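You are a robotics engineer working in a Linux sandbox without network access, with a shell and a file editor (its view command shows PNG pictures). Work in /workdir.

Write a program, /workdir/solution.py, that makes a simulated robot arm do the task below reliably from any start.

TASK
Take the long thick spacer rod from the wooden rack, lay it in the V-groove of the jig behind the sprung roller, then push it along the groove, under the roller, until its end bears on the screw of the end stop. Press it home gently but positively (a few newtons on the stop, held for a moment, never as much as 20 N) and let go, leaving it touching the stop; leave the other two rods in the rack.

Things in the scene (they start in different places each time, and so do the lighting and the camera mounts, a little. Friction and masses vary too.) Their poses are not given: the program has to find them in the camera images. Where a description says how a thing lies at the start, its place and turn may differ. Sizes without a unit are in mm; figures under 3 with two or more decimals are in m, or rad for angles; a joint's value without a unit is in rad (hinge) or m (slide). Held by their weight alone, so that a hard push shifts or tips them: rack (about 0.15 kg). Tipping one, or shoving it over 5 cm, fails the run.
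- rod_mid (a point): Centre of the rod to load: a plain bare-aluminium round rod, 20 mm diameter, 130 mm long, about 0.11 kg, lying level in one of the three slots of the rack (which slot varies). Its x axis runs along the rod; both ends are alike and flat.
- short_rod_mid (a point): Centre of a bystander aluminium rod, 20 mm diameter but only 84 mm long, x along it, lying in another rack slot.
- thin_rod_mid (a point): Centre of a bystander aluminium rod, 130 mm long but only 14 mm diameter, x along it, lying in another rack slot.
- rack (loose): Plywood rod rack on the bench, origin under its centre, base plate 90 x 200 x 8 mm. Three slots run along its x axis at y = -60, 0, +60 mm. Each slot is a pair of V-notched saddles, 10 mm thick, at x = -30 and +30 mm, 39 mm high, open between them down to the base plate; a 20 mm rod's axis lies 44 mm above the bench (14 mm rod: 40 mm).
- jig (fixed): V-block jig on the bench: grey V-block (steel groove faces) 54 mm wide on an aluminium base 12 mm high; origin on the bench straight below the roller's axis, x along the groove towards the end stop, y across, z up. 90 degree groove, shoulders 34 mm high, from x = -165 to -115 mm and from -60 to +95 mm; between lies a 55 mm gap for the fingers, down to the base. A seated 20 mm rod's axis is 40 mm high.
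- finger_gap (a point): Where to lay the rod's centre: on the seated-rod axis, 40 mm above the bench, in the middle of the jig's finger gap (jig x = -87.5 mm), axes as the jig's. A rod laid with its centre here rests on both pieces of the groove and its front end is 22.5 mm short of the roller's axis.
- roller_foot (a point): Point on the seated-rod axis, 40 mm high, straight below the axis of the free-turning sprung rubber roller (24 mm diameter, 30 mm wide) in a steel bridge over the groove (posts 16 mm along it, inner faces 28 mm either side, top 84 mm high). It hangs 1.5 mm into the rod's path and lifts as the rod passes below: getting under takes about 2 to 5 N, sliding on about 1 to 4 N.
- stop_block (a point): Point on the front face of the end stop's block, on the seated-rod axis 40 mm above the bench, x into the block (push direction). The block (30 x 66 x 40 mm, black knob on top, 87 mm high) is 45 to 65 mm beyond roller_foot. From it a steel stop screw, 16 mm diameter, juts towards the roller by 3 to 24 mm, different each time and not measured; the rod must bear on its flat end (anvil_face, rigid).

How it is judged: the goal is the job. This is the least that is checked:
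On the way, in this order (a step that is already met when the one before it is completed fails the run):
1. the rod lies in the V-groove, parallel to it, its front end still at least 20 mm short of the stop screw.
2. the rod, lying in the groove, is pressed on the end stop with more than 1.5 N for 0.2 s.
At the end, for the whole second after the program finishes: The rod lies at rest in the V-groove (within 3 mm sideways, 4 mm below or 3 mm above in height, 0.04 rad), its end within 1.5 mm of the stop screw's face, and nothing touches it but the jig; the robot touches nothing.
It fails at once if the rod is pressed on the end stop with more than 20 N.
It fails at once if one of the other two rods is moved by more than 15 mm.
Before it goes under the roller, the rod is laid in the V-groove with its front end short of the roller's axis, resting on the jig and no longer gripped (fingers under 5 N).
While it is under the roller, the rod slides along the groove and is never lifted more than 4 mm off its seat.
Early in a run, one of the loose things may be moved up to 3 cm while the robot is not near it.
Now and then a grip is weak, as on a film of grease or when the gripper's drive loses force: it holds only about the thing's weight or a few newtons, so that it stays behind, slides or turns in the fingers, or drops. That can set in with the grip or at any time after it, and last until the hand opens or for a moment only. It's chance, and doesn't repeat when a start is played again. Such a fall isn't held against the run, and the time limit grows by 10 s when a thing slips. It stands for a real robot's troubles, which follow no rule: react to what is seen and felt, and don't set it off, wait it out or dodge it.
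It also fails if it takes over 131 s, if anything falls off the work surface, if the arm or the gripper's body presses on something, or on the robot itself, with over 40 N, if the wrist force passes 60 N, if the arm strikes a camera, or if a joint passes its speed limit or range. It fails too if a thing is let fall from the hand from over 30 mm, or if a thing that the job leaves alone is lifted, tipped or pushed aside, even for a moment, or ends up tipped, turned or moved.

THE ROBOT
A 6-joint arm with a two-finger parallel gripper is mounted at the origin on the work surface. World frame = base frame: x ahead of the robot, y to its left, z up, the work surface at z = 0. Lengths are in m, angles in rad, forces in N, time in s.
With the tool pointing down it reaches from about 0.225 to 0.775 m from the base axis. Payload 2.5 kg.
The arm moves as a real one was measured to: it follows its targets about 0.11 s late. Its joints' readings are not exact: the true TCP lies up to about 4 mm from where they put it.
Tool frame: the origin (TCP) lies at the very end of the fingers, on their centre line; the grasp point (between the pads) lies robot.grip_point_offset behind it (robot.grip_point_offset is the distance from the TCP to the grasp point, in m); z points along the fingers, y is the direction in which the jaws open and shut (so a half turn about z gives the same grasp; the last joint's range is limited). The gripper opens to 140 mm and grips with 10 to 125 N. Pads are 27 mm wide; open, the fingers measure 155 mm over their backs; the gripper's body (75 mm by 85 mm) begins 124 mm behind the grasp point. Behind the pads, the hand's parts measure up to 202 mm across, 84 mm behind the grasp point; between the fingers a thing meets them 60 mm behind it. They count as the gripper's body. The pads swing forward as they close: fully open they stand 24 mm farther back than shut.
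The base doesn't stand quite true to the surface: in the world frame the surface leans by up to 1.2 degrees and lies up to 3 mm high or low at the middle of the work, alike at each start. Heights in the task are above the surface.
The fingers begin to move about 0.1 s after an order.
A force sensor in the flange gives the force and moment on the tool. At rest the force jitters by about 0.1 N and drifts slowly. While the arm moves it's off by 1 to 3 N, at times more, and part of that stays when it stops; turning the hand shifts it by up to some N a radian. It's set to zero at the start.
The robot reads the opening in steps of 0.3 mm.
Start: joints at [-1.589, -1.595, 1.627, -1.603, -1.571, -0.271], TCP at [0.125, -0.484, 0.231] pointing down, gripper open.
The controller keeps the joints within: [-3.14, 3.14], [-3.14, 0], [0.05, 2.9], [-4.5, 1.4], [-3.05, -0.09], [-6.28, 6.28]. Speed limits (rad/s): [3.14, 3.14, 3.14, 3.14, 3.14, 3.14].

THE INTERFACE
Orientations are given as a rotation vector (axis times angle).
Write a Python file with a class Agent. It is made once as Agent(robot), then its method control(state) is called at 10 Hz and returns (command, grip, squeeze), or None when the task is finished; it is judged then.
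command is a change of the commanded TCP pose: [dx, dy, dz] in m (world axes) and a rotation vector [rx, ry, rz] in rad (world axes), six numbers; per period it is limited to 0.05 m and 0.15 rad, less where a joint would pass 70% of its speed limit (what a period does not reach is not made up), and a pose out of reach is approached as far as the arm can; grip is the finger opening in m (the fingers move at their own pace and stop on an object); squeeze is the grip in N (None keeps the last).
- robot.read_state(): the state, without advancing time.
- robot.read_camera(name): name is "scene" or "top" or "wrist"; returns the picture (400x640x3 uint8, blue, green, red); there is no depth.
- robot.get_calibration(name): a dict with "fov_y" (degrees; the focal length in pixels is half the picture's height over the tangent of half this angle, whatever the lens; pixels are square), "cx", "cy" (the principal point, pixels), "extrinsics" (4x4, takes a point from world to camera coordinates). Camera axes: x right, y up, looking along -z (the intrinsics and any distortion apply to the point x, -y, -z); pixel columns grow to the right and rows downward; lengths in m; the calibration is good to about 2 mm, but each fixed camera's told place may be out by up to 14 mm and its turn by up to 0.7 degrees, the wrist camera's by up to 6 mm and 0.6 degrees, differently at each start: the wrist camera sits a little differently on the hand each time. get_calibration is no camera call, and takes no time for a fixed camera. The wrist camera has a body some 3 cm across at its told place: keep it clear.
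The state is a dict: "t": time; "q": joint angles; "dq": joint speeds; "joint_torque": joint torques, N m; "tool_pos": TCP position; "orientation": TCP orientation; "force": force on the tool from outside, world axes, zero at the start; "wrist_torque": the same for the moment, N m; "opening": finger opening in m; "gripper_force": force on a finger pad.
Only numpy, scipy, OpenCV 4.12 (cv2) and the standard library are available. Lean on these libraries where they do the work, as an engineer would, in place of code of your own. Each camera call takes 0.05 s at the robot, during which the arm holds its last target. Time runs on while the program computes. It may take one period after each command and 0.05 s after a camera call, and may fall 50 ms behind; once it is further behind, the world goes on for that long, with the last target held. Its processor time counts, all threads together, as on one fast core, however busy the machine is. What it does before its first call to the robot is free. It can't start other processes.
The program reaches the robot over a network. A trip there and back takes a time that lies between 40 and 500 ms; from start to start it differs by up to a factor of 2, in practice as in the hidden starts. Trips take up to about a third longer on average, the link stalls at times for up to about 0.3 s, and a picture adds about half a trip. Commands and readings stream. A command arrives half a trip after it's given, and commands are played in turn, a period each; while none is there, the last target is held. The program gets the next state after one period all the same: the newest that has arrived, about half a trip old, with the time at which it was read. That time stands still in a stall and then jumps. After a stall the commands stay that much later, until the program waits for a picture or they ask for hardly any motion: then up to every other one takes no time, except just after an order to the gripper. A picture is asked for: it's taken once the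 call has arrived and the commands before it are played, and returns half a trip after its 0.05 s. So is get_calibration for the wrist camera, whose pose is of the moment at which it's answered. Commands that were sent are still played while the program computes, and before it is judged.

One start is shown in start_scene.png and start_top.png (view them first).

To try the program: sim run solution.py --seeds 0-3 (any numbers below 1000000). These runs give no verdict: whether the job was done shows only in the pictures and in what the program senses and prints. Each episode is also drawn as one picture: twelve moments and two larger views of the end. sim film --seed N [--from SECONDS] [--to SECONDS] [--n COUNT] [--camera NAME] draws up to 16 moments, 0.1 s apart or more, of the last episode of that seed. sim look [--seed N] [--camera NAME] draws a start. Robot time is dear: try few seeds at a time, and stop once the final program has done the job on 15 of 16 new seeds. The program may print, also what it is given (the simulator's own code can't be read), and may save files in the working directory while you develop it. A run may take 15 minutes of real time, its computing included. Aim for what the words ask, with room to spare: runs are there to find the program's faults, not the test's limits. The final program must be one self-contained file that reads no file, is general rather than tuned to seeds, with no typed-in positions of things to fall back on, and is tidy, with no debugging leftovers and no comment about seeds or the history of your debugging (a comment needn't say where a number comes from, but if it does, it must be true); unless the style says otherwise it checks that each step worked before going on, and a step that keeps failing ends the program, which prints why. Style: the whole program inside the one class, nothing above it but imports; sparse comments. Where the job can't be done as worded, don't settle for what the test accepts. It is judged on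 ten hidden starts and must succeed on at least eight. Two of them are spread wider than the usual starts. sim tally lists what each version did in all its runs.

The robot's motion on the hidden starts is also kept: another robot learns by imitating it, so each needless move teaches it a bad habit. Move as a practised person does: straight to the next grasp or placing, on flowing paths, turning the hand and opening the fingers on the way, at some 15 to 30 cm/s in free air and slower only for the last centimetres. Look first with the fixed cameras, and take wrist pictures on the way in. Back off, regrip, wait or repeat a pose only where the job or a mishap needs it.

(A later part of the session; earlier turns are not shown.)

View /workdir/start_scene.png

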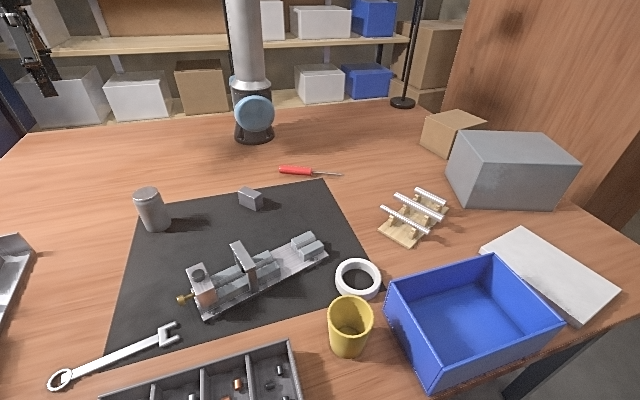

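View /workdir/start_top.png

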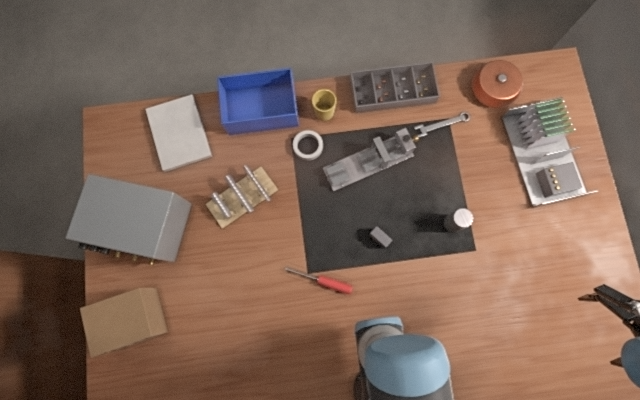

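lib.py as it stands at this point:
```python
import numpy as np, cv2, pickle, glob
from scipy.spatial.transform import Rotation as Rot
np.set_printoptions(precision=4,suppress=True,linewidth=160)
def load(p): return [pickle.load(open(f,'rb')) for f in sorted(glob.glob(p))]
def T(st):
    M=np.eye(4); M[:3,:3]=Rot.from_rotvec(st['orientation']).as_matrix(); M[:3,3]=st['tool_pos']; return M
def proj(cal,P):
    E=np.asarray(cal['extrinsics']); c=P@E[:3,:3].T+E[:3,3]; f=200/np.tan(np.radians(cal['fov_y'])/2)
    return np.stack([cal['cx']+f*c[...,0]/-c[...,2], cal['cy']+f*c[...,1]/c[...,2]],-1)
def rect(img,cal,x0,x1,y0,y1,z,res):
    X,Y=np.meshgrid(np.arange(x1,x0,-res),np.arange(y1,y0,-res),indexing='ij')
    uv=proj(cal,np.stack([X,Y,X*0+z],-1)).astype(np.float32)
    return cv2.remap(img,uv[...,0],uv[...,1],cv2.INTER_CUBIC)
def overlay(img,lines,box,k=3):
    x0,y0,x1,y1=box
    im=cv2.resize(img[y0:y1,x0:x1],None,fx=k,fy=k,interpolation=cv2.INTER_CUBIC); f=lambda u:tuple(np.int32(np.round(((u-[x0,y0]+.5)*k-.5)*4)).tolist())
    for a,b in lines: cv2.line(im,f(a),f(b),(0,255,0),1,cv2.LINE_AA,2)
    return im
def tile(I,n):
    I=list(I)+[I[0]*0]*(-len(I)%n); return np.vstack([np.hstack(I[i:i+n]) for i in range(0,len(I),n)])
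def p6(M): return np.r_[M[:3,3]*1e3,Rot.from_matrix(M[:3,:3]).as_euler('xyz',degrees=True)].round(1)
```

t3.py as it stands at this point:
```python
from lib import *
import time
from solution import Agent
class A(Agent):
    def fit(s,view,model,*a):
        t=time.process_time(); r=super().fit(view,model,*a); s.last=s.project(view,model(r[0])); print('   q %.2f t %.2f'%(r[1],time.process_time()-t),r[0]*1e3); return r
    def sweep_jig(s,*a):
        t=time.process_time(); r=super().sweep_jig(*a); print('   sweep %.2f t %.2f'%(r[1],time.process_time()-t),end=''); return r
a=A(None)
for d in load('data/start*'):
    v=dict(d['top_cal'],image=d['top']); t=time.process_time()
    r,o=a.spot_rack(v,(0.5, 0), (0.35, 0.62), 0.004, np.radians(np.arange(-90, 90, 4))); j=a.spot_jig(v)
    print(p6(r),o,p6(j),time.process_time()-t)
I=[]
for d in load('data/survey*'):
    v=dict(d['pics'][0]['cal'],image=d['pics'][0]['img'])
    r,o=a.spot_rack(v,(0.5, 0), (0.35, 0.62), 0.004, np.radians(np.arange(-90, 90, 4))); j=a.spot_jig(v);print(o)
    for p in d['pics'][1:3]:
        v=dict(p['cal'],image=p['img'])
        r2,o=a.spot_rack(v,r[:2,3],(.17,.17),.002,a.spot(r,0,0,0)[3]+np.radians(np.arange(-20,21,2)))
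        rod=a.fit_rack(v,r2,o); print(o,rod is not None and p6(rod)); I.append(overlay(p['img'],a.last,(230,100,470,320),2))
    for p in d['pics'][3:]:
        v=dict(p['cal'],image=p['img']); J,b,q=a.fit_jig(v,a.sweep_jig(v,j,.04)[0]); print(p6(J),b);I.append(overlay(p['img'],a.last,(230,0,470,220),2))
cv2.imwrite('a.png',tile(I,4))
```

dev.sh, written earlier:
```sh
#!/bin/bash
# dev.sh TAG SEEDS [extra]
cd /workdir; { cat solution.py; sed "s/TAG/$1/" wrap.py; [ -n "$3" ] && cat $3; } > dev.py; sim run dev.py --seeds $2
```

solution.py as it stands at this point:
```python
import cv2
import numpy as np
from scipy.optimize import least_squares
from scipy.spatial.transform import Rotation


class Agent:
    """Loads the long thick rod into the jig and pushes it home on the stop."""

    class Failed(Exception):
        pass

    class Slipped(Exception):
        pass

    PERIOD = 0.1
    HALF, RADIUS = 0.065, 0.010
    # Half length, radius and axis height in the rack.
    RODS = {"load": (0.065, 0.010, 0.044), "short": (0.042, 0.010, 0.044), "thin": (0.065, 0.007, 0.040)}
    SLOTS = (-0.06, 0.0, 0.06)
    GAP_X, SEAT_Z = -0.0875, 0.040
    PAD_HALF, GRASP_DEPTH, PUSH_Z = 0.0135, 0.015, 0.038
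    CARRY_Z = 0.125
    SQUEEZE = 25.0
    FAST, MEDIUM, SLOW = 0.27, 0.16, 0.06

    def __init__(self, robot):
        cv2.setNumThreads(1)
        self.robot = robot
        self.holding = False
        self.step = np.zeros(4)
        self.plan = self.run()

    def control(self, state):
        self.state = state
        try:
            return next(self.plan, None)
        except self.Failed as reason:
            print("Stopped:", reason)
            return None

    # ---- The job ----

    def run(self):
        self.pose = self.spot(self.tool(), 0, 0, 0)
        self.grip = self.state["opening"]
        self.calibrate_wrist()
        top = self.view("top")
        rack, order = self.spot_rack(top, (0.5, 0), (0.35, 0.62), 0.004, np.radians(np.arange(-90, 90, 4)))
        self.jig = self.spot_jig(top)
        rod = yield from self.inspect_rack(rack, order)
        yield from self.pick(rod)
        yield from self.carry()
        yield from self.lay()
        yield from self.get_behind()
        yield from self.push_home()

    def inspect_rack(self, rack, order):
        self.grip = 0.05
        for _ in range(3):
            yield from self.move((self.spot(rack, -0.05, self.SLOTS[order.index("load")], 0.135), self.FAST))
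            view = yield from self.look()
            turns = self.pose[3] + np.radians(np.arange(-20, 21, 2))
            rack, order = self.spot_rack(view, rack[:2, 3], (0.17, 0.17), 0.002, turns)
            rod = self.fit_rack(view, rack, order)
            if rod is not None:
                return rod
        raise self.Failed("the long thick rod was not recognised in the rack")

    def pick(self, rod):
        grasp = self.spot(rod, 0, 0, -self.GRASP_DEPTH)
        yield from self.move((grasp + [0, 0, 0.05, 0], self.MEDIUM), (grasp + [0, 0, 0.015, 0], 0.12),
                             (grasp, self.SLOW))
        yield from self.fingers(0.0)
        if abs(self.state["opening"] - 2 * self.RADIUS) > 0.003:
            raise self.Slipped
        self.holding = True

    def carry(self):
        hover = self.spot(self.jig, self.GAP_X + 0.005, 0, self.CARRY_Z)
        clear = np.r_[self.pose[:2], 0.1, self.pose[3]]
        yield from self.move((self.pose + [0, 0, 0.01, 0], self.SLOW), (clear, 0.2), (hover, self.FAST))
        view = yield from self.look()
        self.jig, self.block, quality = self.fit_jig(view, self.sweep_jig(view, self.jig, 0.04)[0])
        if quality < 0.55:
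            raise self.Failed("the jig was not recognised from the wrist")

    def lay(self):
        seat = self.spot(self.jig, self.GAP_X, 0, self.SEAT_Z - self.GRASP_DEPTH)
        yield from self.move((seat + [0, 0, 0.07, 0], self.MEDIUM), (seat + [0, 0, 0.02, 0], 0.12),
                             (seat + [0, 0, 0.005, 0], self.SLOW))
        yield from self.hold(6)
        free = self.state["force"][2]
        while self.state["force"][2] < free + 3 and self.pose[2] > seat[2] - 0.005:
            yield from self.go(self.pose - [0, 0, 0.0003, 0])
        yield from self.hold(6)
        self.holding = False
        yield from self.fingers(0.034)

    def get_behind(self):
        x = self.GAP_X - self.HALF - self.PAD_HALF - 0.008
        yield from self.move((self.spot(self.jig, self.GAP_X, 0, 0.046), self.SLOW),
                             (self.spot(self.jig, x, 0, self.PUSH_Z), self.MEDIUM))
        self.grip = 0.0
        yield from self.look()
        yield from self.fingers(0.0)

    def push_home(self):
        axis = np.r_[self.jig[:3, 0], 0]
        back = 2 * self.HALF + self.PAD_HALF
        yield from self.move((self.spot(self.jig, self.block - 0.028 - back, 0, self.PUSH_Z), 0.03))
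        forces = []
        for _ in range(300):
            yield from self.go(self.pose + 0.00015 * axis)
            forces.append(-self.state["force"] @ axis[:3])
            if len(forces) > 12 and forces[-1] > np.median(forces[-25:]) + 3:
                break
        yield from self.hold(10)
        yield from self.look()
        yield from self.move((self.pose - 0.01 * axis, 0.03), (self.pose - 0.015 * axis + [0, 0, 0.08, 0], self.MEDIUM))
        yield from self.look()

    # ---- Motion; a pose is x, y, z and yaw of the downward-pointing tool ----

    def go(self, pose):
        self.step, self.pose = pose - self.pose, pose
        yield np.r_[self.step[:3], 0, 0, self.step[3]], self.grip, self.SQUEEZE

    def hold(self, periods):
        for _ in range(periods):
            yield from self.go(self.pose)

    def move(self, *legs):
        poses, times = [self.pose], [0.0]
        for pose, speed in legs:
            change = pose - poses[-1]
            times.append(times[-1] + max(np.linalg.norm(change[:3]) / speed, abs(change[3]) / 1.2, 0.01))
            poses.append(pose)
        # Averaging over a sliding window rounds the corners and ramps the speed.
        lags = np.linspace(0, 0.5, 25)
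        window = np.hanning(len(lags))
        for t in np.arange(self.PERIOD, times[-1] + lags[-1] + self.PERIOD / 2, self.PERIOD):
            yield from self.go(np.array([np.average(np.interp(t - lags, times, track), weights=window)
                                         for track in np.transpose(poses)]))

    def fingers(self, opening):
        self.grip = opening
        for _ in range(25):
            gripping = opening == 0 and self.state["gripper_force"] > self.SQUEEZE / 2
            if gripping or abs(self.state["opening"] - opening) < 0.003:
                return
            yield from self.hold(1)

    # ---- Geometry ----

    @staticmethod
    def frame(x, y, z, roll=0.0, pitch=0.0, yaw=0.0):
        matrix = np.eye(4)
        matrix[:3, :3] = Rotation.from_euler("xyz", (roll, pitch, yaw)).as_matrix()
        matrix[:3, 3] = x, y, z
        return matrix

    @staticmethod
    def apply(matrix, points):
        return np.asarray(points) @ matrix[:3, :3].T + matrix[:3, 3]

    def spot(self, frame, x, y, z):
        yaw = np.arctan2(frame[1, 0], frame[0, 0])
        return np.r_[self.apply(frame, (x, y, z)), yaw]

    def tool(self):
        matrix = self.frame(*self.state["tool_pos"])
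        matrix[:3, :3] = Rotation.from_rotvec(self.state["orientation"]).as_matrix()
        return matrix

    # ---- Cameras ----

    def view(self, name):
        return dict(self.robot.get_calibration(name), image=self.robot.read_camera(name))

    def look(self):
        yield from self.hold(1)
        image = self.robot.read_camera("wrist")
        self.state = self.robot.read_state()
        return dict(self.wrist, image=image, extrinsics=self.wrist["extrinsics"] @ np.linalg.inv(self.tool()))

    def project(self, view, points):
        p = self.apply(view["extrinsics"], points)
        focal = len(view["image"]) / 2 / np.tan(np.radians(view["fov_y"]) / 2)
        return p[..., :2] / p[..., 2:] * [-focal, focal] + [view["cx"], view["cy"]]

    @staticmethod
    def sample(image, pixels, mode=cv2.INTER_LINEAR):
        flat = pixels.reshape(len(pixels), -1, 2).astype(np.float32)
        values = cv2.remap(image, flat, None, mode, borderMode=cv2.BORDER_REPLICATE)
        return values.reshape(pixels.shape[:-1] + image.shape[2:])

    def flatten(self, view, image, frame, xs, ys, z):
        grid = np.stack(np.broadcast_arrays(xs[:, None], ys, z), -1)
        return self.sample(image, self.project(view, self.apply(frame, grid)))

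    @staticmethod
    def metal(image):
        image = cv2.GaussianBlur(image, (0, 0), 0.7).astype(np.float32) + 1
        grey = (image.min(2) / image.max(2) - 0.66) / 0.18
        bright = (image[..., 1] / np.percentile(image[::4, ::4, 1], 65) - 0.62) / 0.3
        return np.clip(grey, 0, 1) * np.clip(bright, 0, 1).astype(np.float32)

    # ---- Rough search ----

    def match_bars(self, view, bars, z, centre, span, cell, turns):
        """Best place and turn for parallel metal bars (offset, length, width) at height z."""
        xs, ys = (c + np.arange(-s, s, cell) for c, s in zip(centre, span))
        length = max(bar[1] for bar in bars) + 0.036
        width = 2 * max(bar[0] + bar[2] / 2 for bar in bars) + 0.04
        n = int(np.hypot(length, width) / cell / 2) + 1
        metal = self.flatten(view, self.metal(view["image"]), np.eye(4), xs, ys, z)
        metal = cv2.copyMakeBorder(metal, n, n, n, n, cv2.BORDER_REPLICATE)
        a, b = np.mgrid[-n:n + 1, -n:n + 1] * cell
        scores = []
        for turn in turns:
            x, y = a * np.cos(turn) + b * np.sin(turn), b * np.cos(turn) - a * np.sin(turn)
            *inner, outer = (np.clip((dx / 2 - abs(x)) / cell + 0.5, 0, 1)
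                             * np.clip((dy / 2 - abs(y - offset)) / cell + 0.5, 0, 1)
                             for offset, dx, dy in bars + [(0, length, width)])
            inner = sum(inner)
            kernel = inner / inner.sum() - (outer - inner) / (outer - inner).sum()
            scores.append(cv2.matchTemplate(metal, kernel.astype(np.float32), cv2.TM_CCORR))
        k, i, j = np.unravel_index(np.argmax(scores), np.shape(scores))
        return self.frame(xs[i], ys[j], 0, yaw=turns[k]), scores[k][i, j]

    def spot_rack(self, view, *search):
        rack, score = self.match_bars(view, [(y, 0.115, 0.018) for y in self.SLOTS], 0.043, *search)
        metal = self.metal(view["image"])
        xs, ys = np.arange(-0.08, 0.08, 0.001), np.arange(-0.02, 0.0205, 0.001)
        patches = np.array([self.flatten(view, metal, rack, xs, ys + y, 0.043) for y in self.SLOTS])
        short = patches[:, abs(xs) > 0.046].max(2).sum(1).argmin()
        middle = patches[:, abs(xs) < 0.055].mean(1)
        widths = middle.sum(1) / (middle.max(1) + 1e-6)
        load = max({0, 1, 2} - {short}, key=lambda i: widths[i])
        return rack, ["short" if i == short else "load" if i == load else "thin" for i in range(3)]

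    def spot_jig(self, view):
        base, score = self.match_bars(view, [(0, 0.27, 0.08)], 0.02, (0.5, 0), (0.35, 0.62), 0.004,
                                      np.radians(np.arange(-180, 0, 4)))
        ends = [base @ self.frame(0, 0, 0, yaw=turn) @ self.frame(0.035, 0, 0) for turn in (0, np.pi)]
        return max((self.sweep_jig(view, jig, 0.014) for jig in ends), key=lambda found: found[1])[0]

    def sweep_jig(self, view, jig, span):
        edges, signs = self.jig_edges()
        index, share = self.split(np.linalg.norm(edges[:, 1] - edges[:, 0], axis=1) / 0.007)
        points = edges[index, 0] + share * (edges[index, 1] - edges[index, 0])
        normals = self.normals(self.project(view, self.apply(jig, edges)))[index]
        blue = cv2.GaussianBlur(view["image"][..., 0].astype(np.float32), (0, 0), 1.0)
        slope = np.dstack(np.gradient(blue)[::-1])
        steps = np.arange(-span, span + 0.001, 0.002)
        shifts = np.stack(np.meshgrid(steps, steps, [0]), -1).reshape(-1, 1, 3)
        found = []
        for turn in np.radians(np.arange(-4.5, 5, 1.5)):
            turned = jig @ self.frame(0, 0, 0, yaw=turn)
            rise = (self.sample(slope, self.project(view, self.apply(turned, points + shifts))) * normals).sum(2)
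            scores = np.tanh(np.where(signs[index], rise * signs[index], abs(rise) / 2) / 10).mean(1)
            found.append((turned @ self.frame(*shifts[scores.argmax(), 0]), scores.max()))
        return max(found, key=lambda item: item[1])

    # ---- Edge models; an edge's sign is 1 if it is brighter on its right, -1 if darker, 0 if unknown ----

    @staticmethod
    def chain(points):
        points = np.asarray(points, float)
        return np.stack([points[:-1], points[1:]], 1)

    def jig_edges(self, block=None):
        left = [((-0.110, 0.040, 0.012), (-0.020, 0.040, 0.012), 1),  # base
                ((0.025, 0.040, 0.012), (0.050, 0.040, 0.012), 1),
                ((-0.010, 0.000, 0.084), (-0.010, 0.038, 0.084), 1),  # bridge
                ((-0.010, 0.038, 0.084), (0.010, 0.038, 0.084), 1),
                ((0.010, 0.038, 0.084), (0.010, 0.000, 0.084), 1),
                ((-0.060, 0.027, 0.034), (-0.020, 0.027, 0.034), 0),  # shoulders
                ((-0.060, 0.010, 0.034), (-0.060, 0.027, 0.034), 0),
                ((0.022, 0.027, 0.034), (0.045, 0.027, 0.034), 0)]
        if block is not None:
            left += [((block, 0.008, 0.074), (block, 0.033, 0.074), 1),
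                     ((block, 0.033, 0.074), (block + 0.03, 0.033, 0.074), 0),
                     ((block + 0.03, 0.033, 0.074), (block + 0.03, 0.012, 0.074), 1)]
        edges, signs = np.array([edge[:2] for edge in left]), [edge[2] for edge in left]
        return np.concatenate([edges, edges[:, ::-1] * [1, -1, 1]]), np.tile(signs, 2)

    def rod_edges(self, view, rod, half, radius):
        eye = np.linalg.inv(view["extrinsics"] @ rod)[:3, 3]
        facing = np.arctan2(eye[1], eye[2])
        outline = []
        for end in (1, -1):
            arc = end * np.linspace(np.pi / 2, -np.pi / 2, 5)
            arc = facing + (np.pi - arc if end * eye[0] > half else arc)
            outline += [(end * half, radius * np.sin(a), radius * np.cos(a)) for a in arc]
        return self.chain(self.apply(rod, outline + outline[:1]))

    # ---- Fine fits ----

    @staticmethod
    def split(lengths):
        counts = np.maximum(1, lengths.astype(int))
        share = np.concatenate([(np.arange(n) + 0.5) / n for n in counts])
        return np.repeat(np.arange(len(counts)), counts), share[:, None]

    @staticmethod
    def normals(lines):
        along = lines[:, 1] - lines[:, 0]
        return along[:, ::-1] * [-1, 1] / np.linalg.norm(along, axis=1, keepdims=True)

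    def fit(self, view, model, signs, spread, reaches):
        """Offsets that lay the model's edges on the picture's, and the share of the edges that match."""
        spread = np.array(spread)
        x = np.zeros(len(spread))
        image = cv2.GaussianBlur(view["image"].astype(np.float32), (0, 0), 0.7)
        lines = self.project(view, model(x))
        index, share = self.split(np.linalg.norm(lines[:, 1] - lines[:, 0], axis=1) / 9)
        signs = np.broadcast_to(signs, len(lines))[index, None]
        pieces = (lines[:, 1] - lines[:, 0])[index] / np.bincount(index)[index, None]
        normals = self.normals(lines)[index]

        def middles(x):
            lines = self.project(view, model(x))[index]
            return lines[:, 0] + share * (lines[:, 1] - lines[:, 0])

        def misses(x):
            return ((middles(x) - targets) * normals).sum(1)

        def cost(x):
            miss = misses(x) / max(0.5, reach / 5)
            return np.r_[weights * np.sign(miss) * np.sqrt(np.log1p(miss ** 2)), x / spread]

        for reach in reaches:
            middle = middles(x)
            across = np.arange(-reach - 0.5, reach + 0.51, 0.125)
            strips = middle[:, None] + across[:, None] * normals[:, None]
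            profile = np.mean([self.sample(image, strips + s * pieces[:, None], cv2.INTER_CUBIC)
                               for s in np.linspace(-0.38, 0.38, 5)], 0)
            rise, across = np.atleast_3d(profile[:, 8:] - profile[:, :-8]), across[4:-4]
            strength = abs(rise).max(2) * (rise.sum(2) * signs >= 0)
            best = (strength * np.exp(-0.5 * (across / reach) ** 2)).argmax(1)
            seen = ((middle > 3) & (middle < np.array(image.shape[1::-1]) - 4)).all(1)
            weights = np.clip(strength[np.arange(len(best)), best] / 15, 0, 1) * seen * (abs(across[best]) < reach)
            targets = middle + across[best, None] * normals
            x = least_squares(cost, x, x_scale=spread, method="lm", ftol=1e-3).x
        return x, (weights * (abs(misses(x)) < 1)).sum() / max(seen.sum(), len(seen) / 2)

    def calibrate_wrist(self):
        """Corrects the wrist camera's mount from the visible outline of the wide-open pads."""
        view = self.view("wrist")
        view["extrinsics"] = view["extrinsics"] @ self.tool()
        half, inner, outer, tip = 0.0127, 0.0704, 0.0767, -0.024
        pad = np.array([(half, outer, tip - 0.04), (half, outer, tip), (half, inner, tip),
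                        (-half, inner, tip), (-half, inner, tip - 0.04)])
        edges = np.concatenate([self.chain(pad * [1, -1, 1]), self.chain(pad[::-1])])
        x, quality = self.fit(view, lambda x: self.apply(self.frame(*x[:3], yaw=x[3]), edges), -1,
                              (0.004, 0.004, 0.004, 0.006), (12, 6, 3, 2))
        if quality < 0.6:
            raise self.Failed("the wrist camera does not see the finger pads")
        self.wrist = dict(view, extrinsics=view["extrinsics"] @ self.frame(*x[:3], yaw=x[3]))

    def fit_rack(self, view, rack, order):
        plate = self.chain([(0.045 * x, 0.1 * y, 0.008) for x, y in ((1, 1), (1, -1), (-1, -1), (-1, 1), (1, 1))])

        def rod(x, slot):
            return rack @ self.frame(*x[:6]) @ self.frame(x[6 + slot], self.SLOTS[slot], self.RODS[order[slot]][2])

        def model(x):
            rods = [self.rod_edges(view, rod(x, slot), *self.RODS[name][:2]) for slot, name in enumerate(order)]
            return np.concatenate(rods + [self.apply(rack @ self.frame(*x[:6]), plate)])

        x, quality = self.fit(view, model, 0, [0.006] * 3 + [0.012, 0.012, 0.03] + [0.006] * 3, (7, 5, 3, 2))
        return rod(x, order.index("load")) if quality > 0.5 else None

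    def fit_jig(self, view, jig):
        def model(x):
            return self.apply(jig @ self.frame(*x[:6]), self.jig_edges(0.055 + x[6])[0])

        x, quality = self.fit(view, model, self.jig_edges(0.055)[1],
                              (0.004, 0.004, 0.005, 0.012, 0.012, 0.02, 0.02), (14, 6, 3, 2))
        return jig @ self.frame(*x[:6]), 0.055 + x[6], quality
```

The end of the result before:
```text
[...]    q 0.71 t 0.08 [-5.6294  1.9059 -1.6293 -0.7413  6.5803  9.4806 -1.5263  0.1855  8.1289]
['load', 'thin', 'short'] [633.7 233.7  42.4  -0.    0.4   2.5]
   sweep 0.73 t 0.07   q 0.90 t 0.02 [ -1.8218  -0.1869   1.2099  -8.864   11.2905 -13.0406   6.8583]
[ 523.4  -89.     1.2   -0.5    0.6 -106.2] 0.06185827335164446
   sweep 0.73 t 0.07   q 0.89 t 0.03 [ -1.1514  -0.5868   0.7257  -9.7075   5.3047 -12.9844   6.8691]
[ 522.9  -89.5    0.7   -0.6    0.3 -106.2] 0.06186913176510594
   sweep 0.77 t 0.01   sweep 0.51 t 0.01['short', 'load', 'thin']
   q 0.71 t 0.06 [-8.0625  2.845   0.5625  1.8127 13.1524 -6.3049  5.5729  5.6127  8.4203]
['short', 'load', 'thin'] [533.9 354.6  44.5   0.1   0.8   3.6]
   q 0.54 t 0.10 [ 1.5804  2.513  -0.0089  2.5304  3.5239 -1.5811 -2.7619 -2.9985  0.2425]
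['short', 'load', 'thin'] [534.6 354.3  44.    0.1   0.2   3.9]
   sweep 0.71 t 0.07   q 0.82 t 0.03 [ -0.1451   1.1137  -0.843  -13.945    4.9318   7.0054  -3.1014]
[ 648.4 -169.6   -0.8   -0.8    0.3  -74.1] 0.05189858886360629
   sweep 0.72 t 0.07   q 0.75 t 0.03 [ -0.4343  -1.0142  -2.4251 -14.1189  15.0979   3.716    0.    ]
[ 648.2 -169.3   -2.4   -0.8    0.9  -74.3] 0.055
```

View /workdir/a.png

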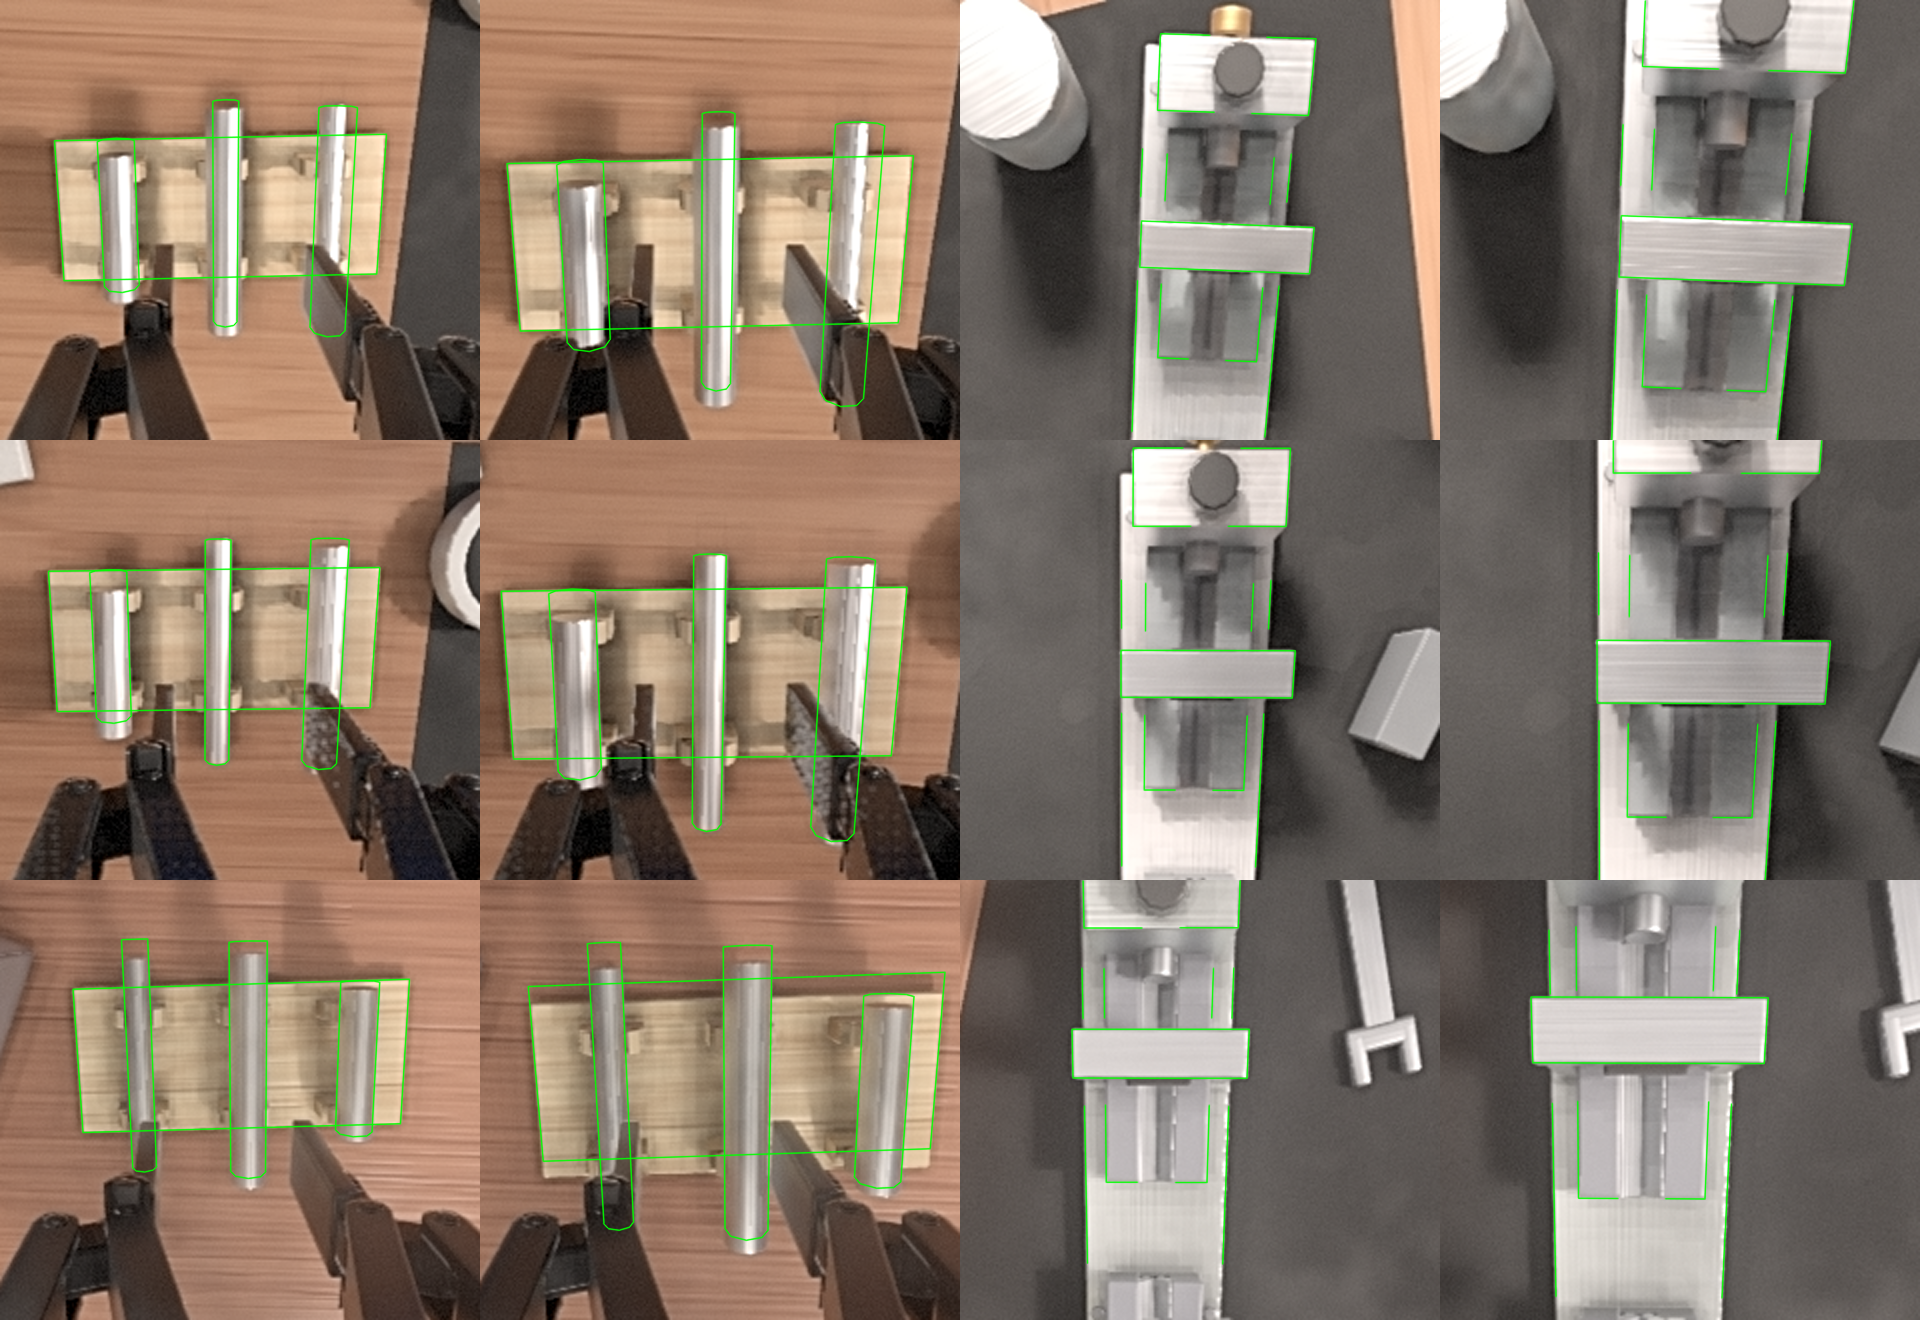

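```bash
cd /workdir; python3 -c "
from lib import *
from solution import Agent
I=[]
for d in load('data/survey*'):
    im=d['pics'][1]['img']; f=im.astype(np.float32)+4
    for g in (f[...,0]/f[...,2],f[...,0]/f[...,1],Agent.metal(im)*.6+.45):
        I.append(cv2.resize(np.uint8(np.clip((g-.45)*400,0,255))[120:290,240:450],None,fx=3,fy=3,interpolation=cv2.INTER_CUBIC))
cv2.imwrite('a.png',tile(I,3))"
```

View /workdir/a.png

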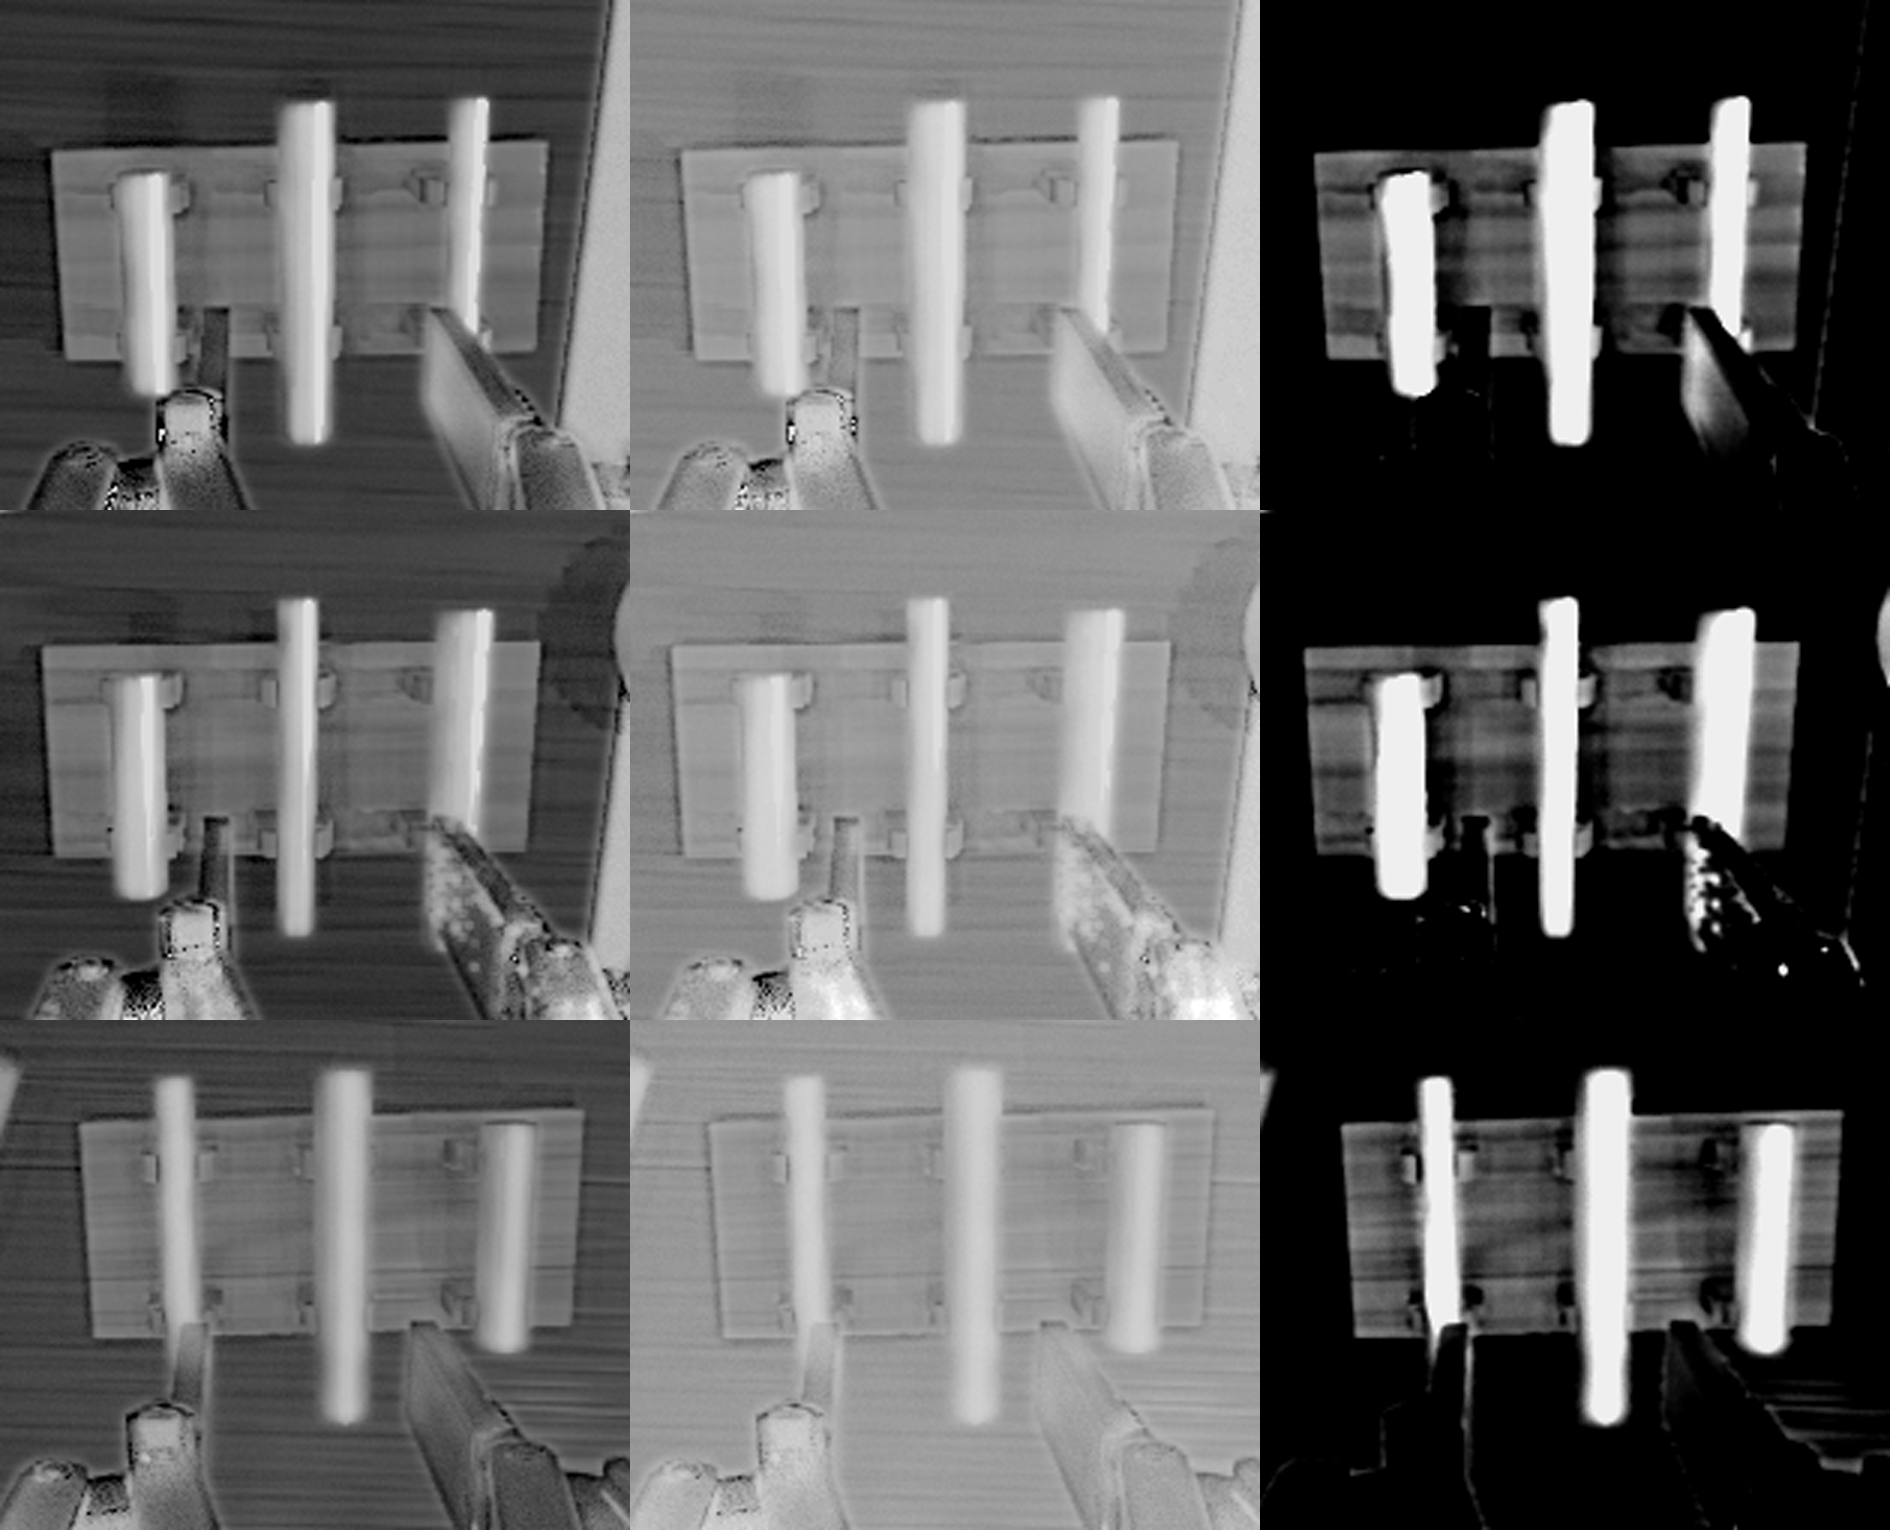

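```bash
cd /workdir; python3 - <<'E'
s=open('solution.py').read()
a=s.index("        short = patches"); b=s.index("        load = max(")
s=s[:a]+'''        shapes = patches > np.percentile(patches, (40, 90)).mean()
        short = shapes[..., abs(ys) < 0.004].sum((1, 2)).argmin()
        widths = np.median(shapes[:, abs(xs) < 0.055].sum(2), 1)
'''+s[b:]
s=s.replace("def fit(self, view, model, signs, spread, reaches):","def fit(self, view, model, signs, spread, reaches, start=0.0):").replace("x = np.zeros(len(spread))\n","x = np.zeros(len(spread)) + start\n")
s=s.replace('''        x, quality = self.fit(view, model, 0, [0.006] * 3 + [0.012, 0.012, 0.03] + [0.006] * 3, (7, 5, 3, 2))
''','''        spread = (0.01, 0.005, 0.005, 0.012, 0.012, 0.03, 0.005, 0.005, 0.005)
        x, _ = self.fit(dict(view, image=200 * self.metal(view["image"])), model, 1, spread, (14, 8))
        x, quality = self.fit(view, model, 0, spread, (4, 2), x)
''')
open('solution.py','w').write(s)
E
python3 t3.py | grep -v "^   sweep 0.7. t 0.07" | cut -c1-140 | tail -42; ./dev.sh r1 0-1
```

```text
   sweep 0.80 t 0.01   sweep 0.49 t 0.01[646. 296.   0.   0.   0.   2.] ['load', 'thin', 'short'] [ 530.3  -94.9    0.     0.     0.  -107. 
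   sweep 0.82 t 0.01   sweep 0.42 t 0.01[550. 280.   0.   0.   0.   2.] ['thin', 'load', 'short'] [ 468.6 -205.6    0.     0.     0.  -104. 
   sweep 0.77 t 0.01   sweep 0.51 t 0.01[526. 372.   0.   0.   0.   2.] ['short', 'load', 'thin'] [ 638.2 -151.8    0.     0.     0.   -74.5
   sweep 0.79 t 0.01   sweep 0.47 t 0.01[410. 344.   0.   0.   0.  26.] ['load', 'thin', 'short'] [ 623.2 -214.8    0.     0.     0.   -88. 
   sweep 0.80 t 0.01   sweep 0.46 t 0.01[646. 288.   0.   0.   0.   2.] ['load', 'thin', 'short'] [ 569.9 -161.     0.     0.     0.  -104. 
   sweep 0.82 t 0.01   sweep 0.48 t 0.01[510. 324.   0.   0.   0.   2.] ['thin', 'load', 'short'] [ 642.1 -137.2    0.     0.     0.   -97. 
   sweep 0.82 t 0.01   sweep 0.48 t 0.01[490. 332.   0.   0.   0. -10.] ['load', 'short', 'thin'] [ 646.8 -143.1    0.     0.     0.   -93.5
   sweep 0.81 t 0.01   sweep 0.49 t 0.01[582. 188.   0.   0.   0. -22.] ['short', 'thin', 'load'] [ 649.9 -103.4    0.     0.     0.   -98.5
   sweep 0.82 t 0.01   sweep 0.44 t 0.01[498. 152.   0.   0.   0. -26.] ['load', 'short', 'thin'] [ 648.1 -162.5    0.     0.     0.   -80. 
   sweep 0.75 t 0.01   sweep 0.49 t 0.01[470. 384.   0.   0.   0. -22.] ['load', 'thin', 'short'] [ 528.3 -135.9    0.     0.     0.   -81.5
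   sweep 0.80 t 0.01   sweep 0.44 t 0.01[506. 280.   0.   0.   0.   2.] ['thin', 'short', 'load'] [ 600.  -145.6    0.     0.     0.  -103. 
   sweep 0.80 t 0.01   sweep 0.43 t 0.01[438. 356.   0.   0.   0.  14.] ['short', 'load', 'thin'] [ 414.6  -54.1    0.     0.     0.  -105.5
   sweep 0.82 t 0.01   sweep 0.42 t 0.01['thin', 'load', 'short']
   q 0.60 t 0.04 [ -9.5178  -0.1383  -2.8539   6.7143  -2.0754 -14.3055   0.9946   1.3071  -0.559 ]
   q 0.71 t 0.04 [ -8.948    0.8423  -1.2671  -9.5676   9.3838 -11.1814   0.2292   0.9464  -0.2444]
['thin', 'load', 'short'] [532.3 274.7  42.7  -0.5   0.5   3.4]
   q 0.57 t 0.05 [ -9.2527   0.3124  -2.2794   9.0982   0.3507 -14.8046   0.5371   0.8585  -1.8069]
   q 0.73 t 0.04 [ -8.8629   1.068   -1.4632  -4.4822  16.5789 -12.6322  -0.3169   0.3144  -1.239 ]
['thin', 'load', 'short'] [532.1 274.7  42.5  -0.3   0.9   3.3]
   sweep 0.77 t 0.08   q 0.88 t 0.02 [ -0.761   -0.7204   0.1784 -22.9144   6.9221  -1.8247   2.2085]
[ 453.  -198.9    0.2   -1.3    0.4 -104.1] 0.0572084619415788
[ 453.3 -199.5   -0.3   -1.5   -0.  -104. ] 0.05730944511413326
   sweep 0.80 t 0.01   sweep 0.49 t 0.01['load', 'thin', 'short']
   q 0.72 t 0.04 [-6.2758 -0.3286 -2.8882 10.7237 -5.9672  7.6972 -3.0666  0.8853 -3.3036]
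   q 0.77 t 0.03 [-6.0249  0.2984 -1.3384  1.3125  5.894  12.0226 -4.1457  0.4026 -2.8251]
['load', 'thin', 'short'] [630.9 233.9  42.6   0.1   0.3   2.7]
   q 0.62 t 0.04 [-5.6506  1.1206 -2.1267 12.8027 -1.2353  8.0837 -4.2194  0.1338  7.9955]
   q 0.73 t 0.04 [-5.688   1.8247 -1.6712  0.672   8.004   9.9827 -4.3813  0.0755  8.1201]
['load', 'thin', 'short'] [630.9 233.5  42.3   0.    0.5   2.6]
[ 523.4  -89.     1.2   -0.5    0.6 -106.2] 0.06185827335164446
[ 522.9  -89.5    0.7   -0.6    0.3 -106.2] 0.06186913176510594
   sweep 0.77 t 0.01   sweep 0.51 t 0.01['short', 'load', 'thin']
   q 0.62 t 0.04 [-8.5017  2.4967 -1.7505  2.4493  3.2392 -4.2372  2.3469 -0.5519 -1.5291]
   q 0.74 t 0.03 [-8.1101  2.7753  0.2889  0.9753  7.9146 -5.9455  2.7902 -0.9863 -1.6748]
['short', 'load', 'thin'] [527.1 354.1  44.3   0.1   0.5   3.7]
   q 0.42 t 0.05 [-7.8922  1.9794 -0.7453  6.1611  4.8319 -2.1862  8.5049 -1.3724  6.9242]
   q 0.58 t 0.04 [-7.7585  2.652   0.2559  0.8765  9.3347 -6.2708  7.1697 -1.3562  6.9214]
['thin', 'load', 'short'] [527.1 354.   44.3   0.1   0.5   3.6]
[ 648.4 -169.6   -0.8   -0.8    0.3  -74.1] 0.05189858886360629
[ 648.2 -169.3   -2.4   -0.8    0.9  -74.3] 0.055
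seed 0: ran (37.61 s, 0.42 s of it while the program computed)
  peaks (forces smoothed over 0.04 s; joint_speed as a share of its limit): {'wrist_N': 21.29, 'joint_speed': 0.3}
  printed:
    /workdir/data/r1_296484597828.pkl
    calibrate_wrist:0.99 fit_rack:0.72 fit_rack:0.77 fit_jig:0.95
seed 1: ran (58.6 s, 0.47 s of it while the program computed)
  peaks (forces smoothed over 0.04 s; joint_speed as a share of its limit): {'wrist_N': 3.72, 'joint_speed': 0.3}
  printed:
    /workdir/data/r1_296441710307.pkl
    calibrate_wrist:1.00 fit_rack:0.66 fit_rack:0.71 fit_jig:0.76
seed 0 drawn, picture: /workdir/pics/film_17_0.png
seed 1 drawn, picture: /workdir/pics/film_17_1.png
2 run
```

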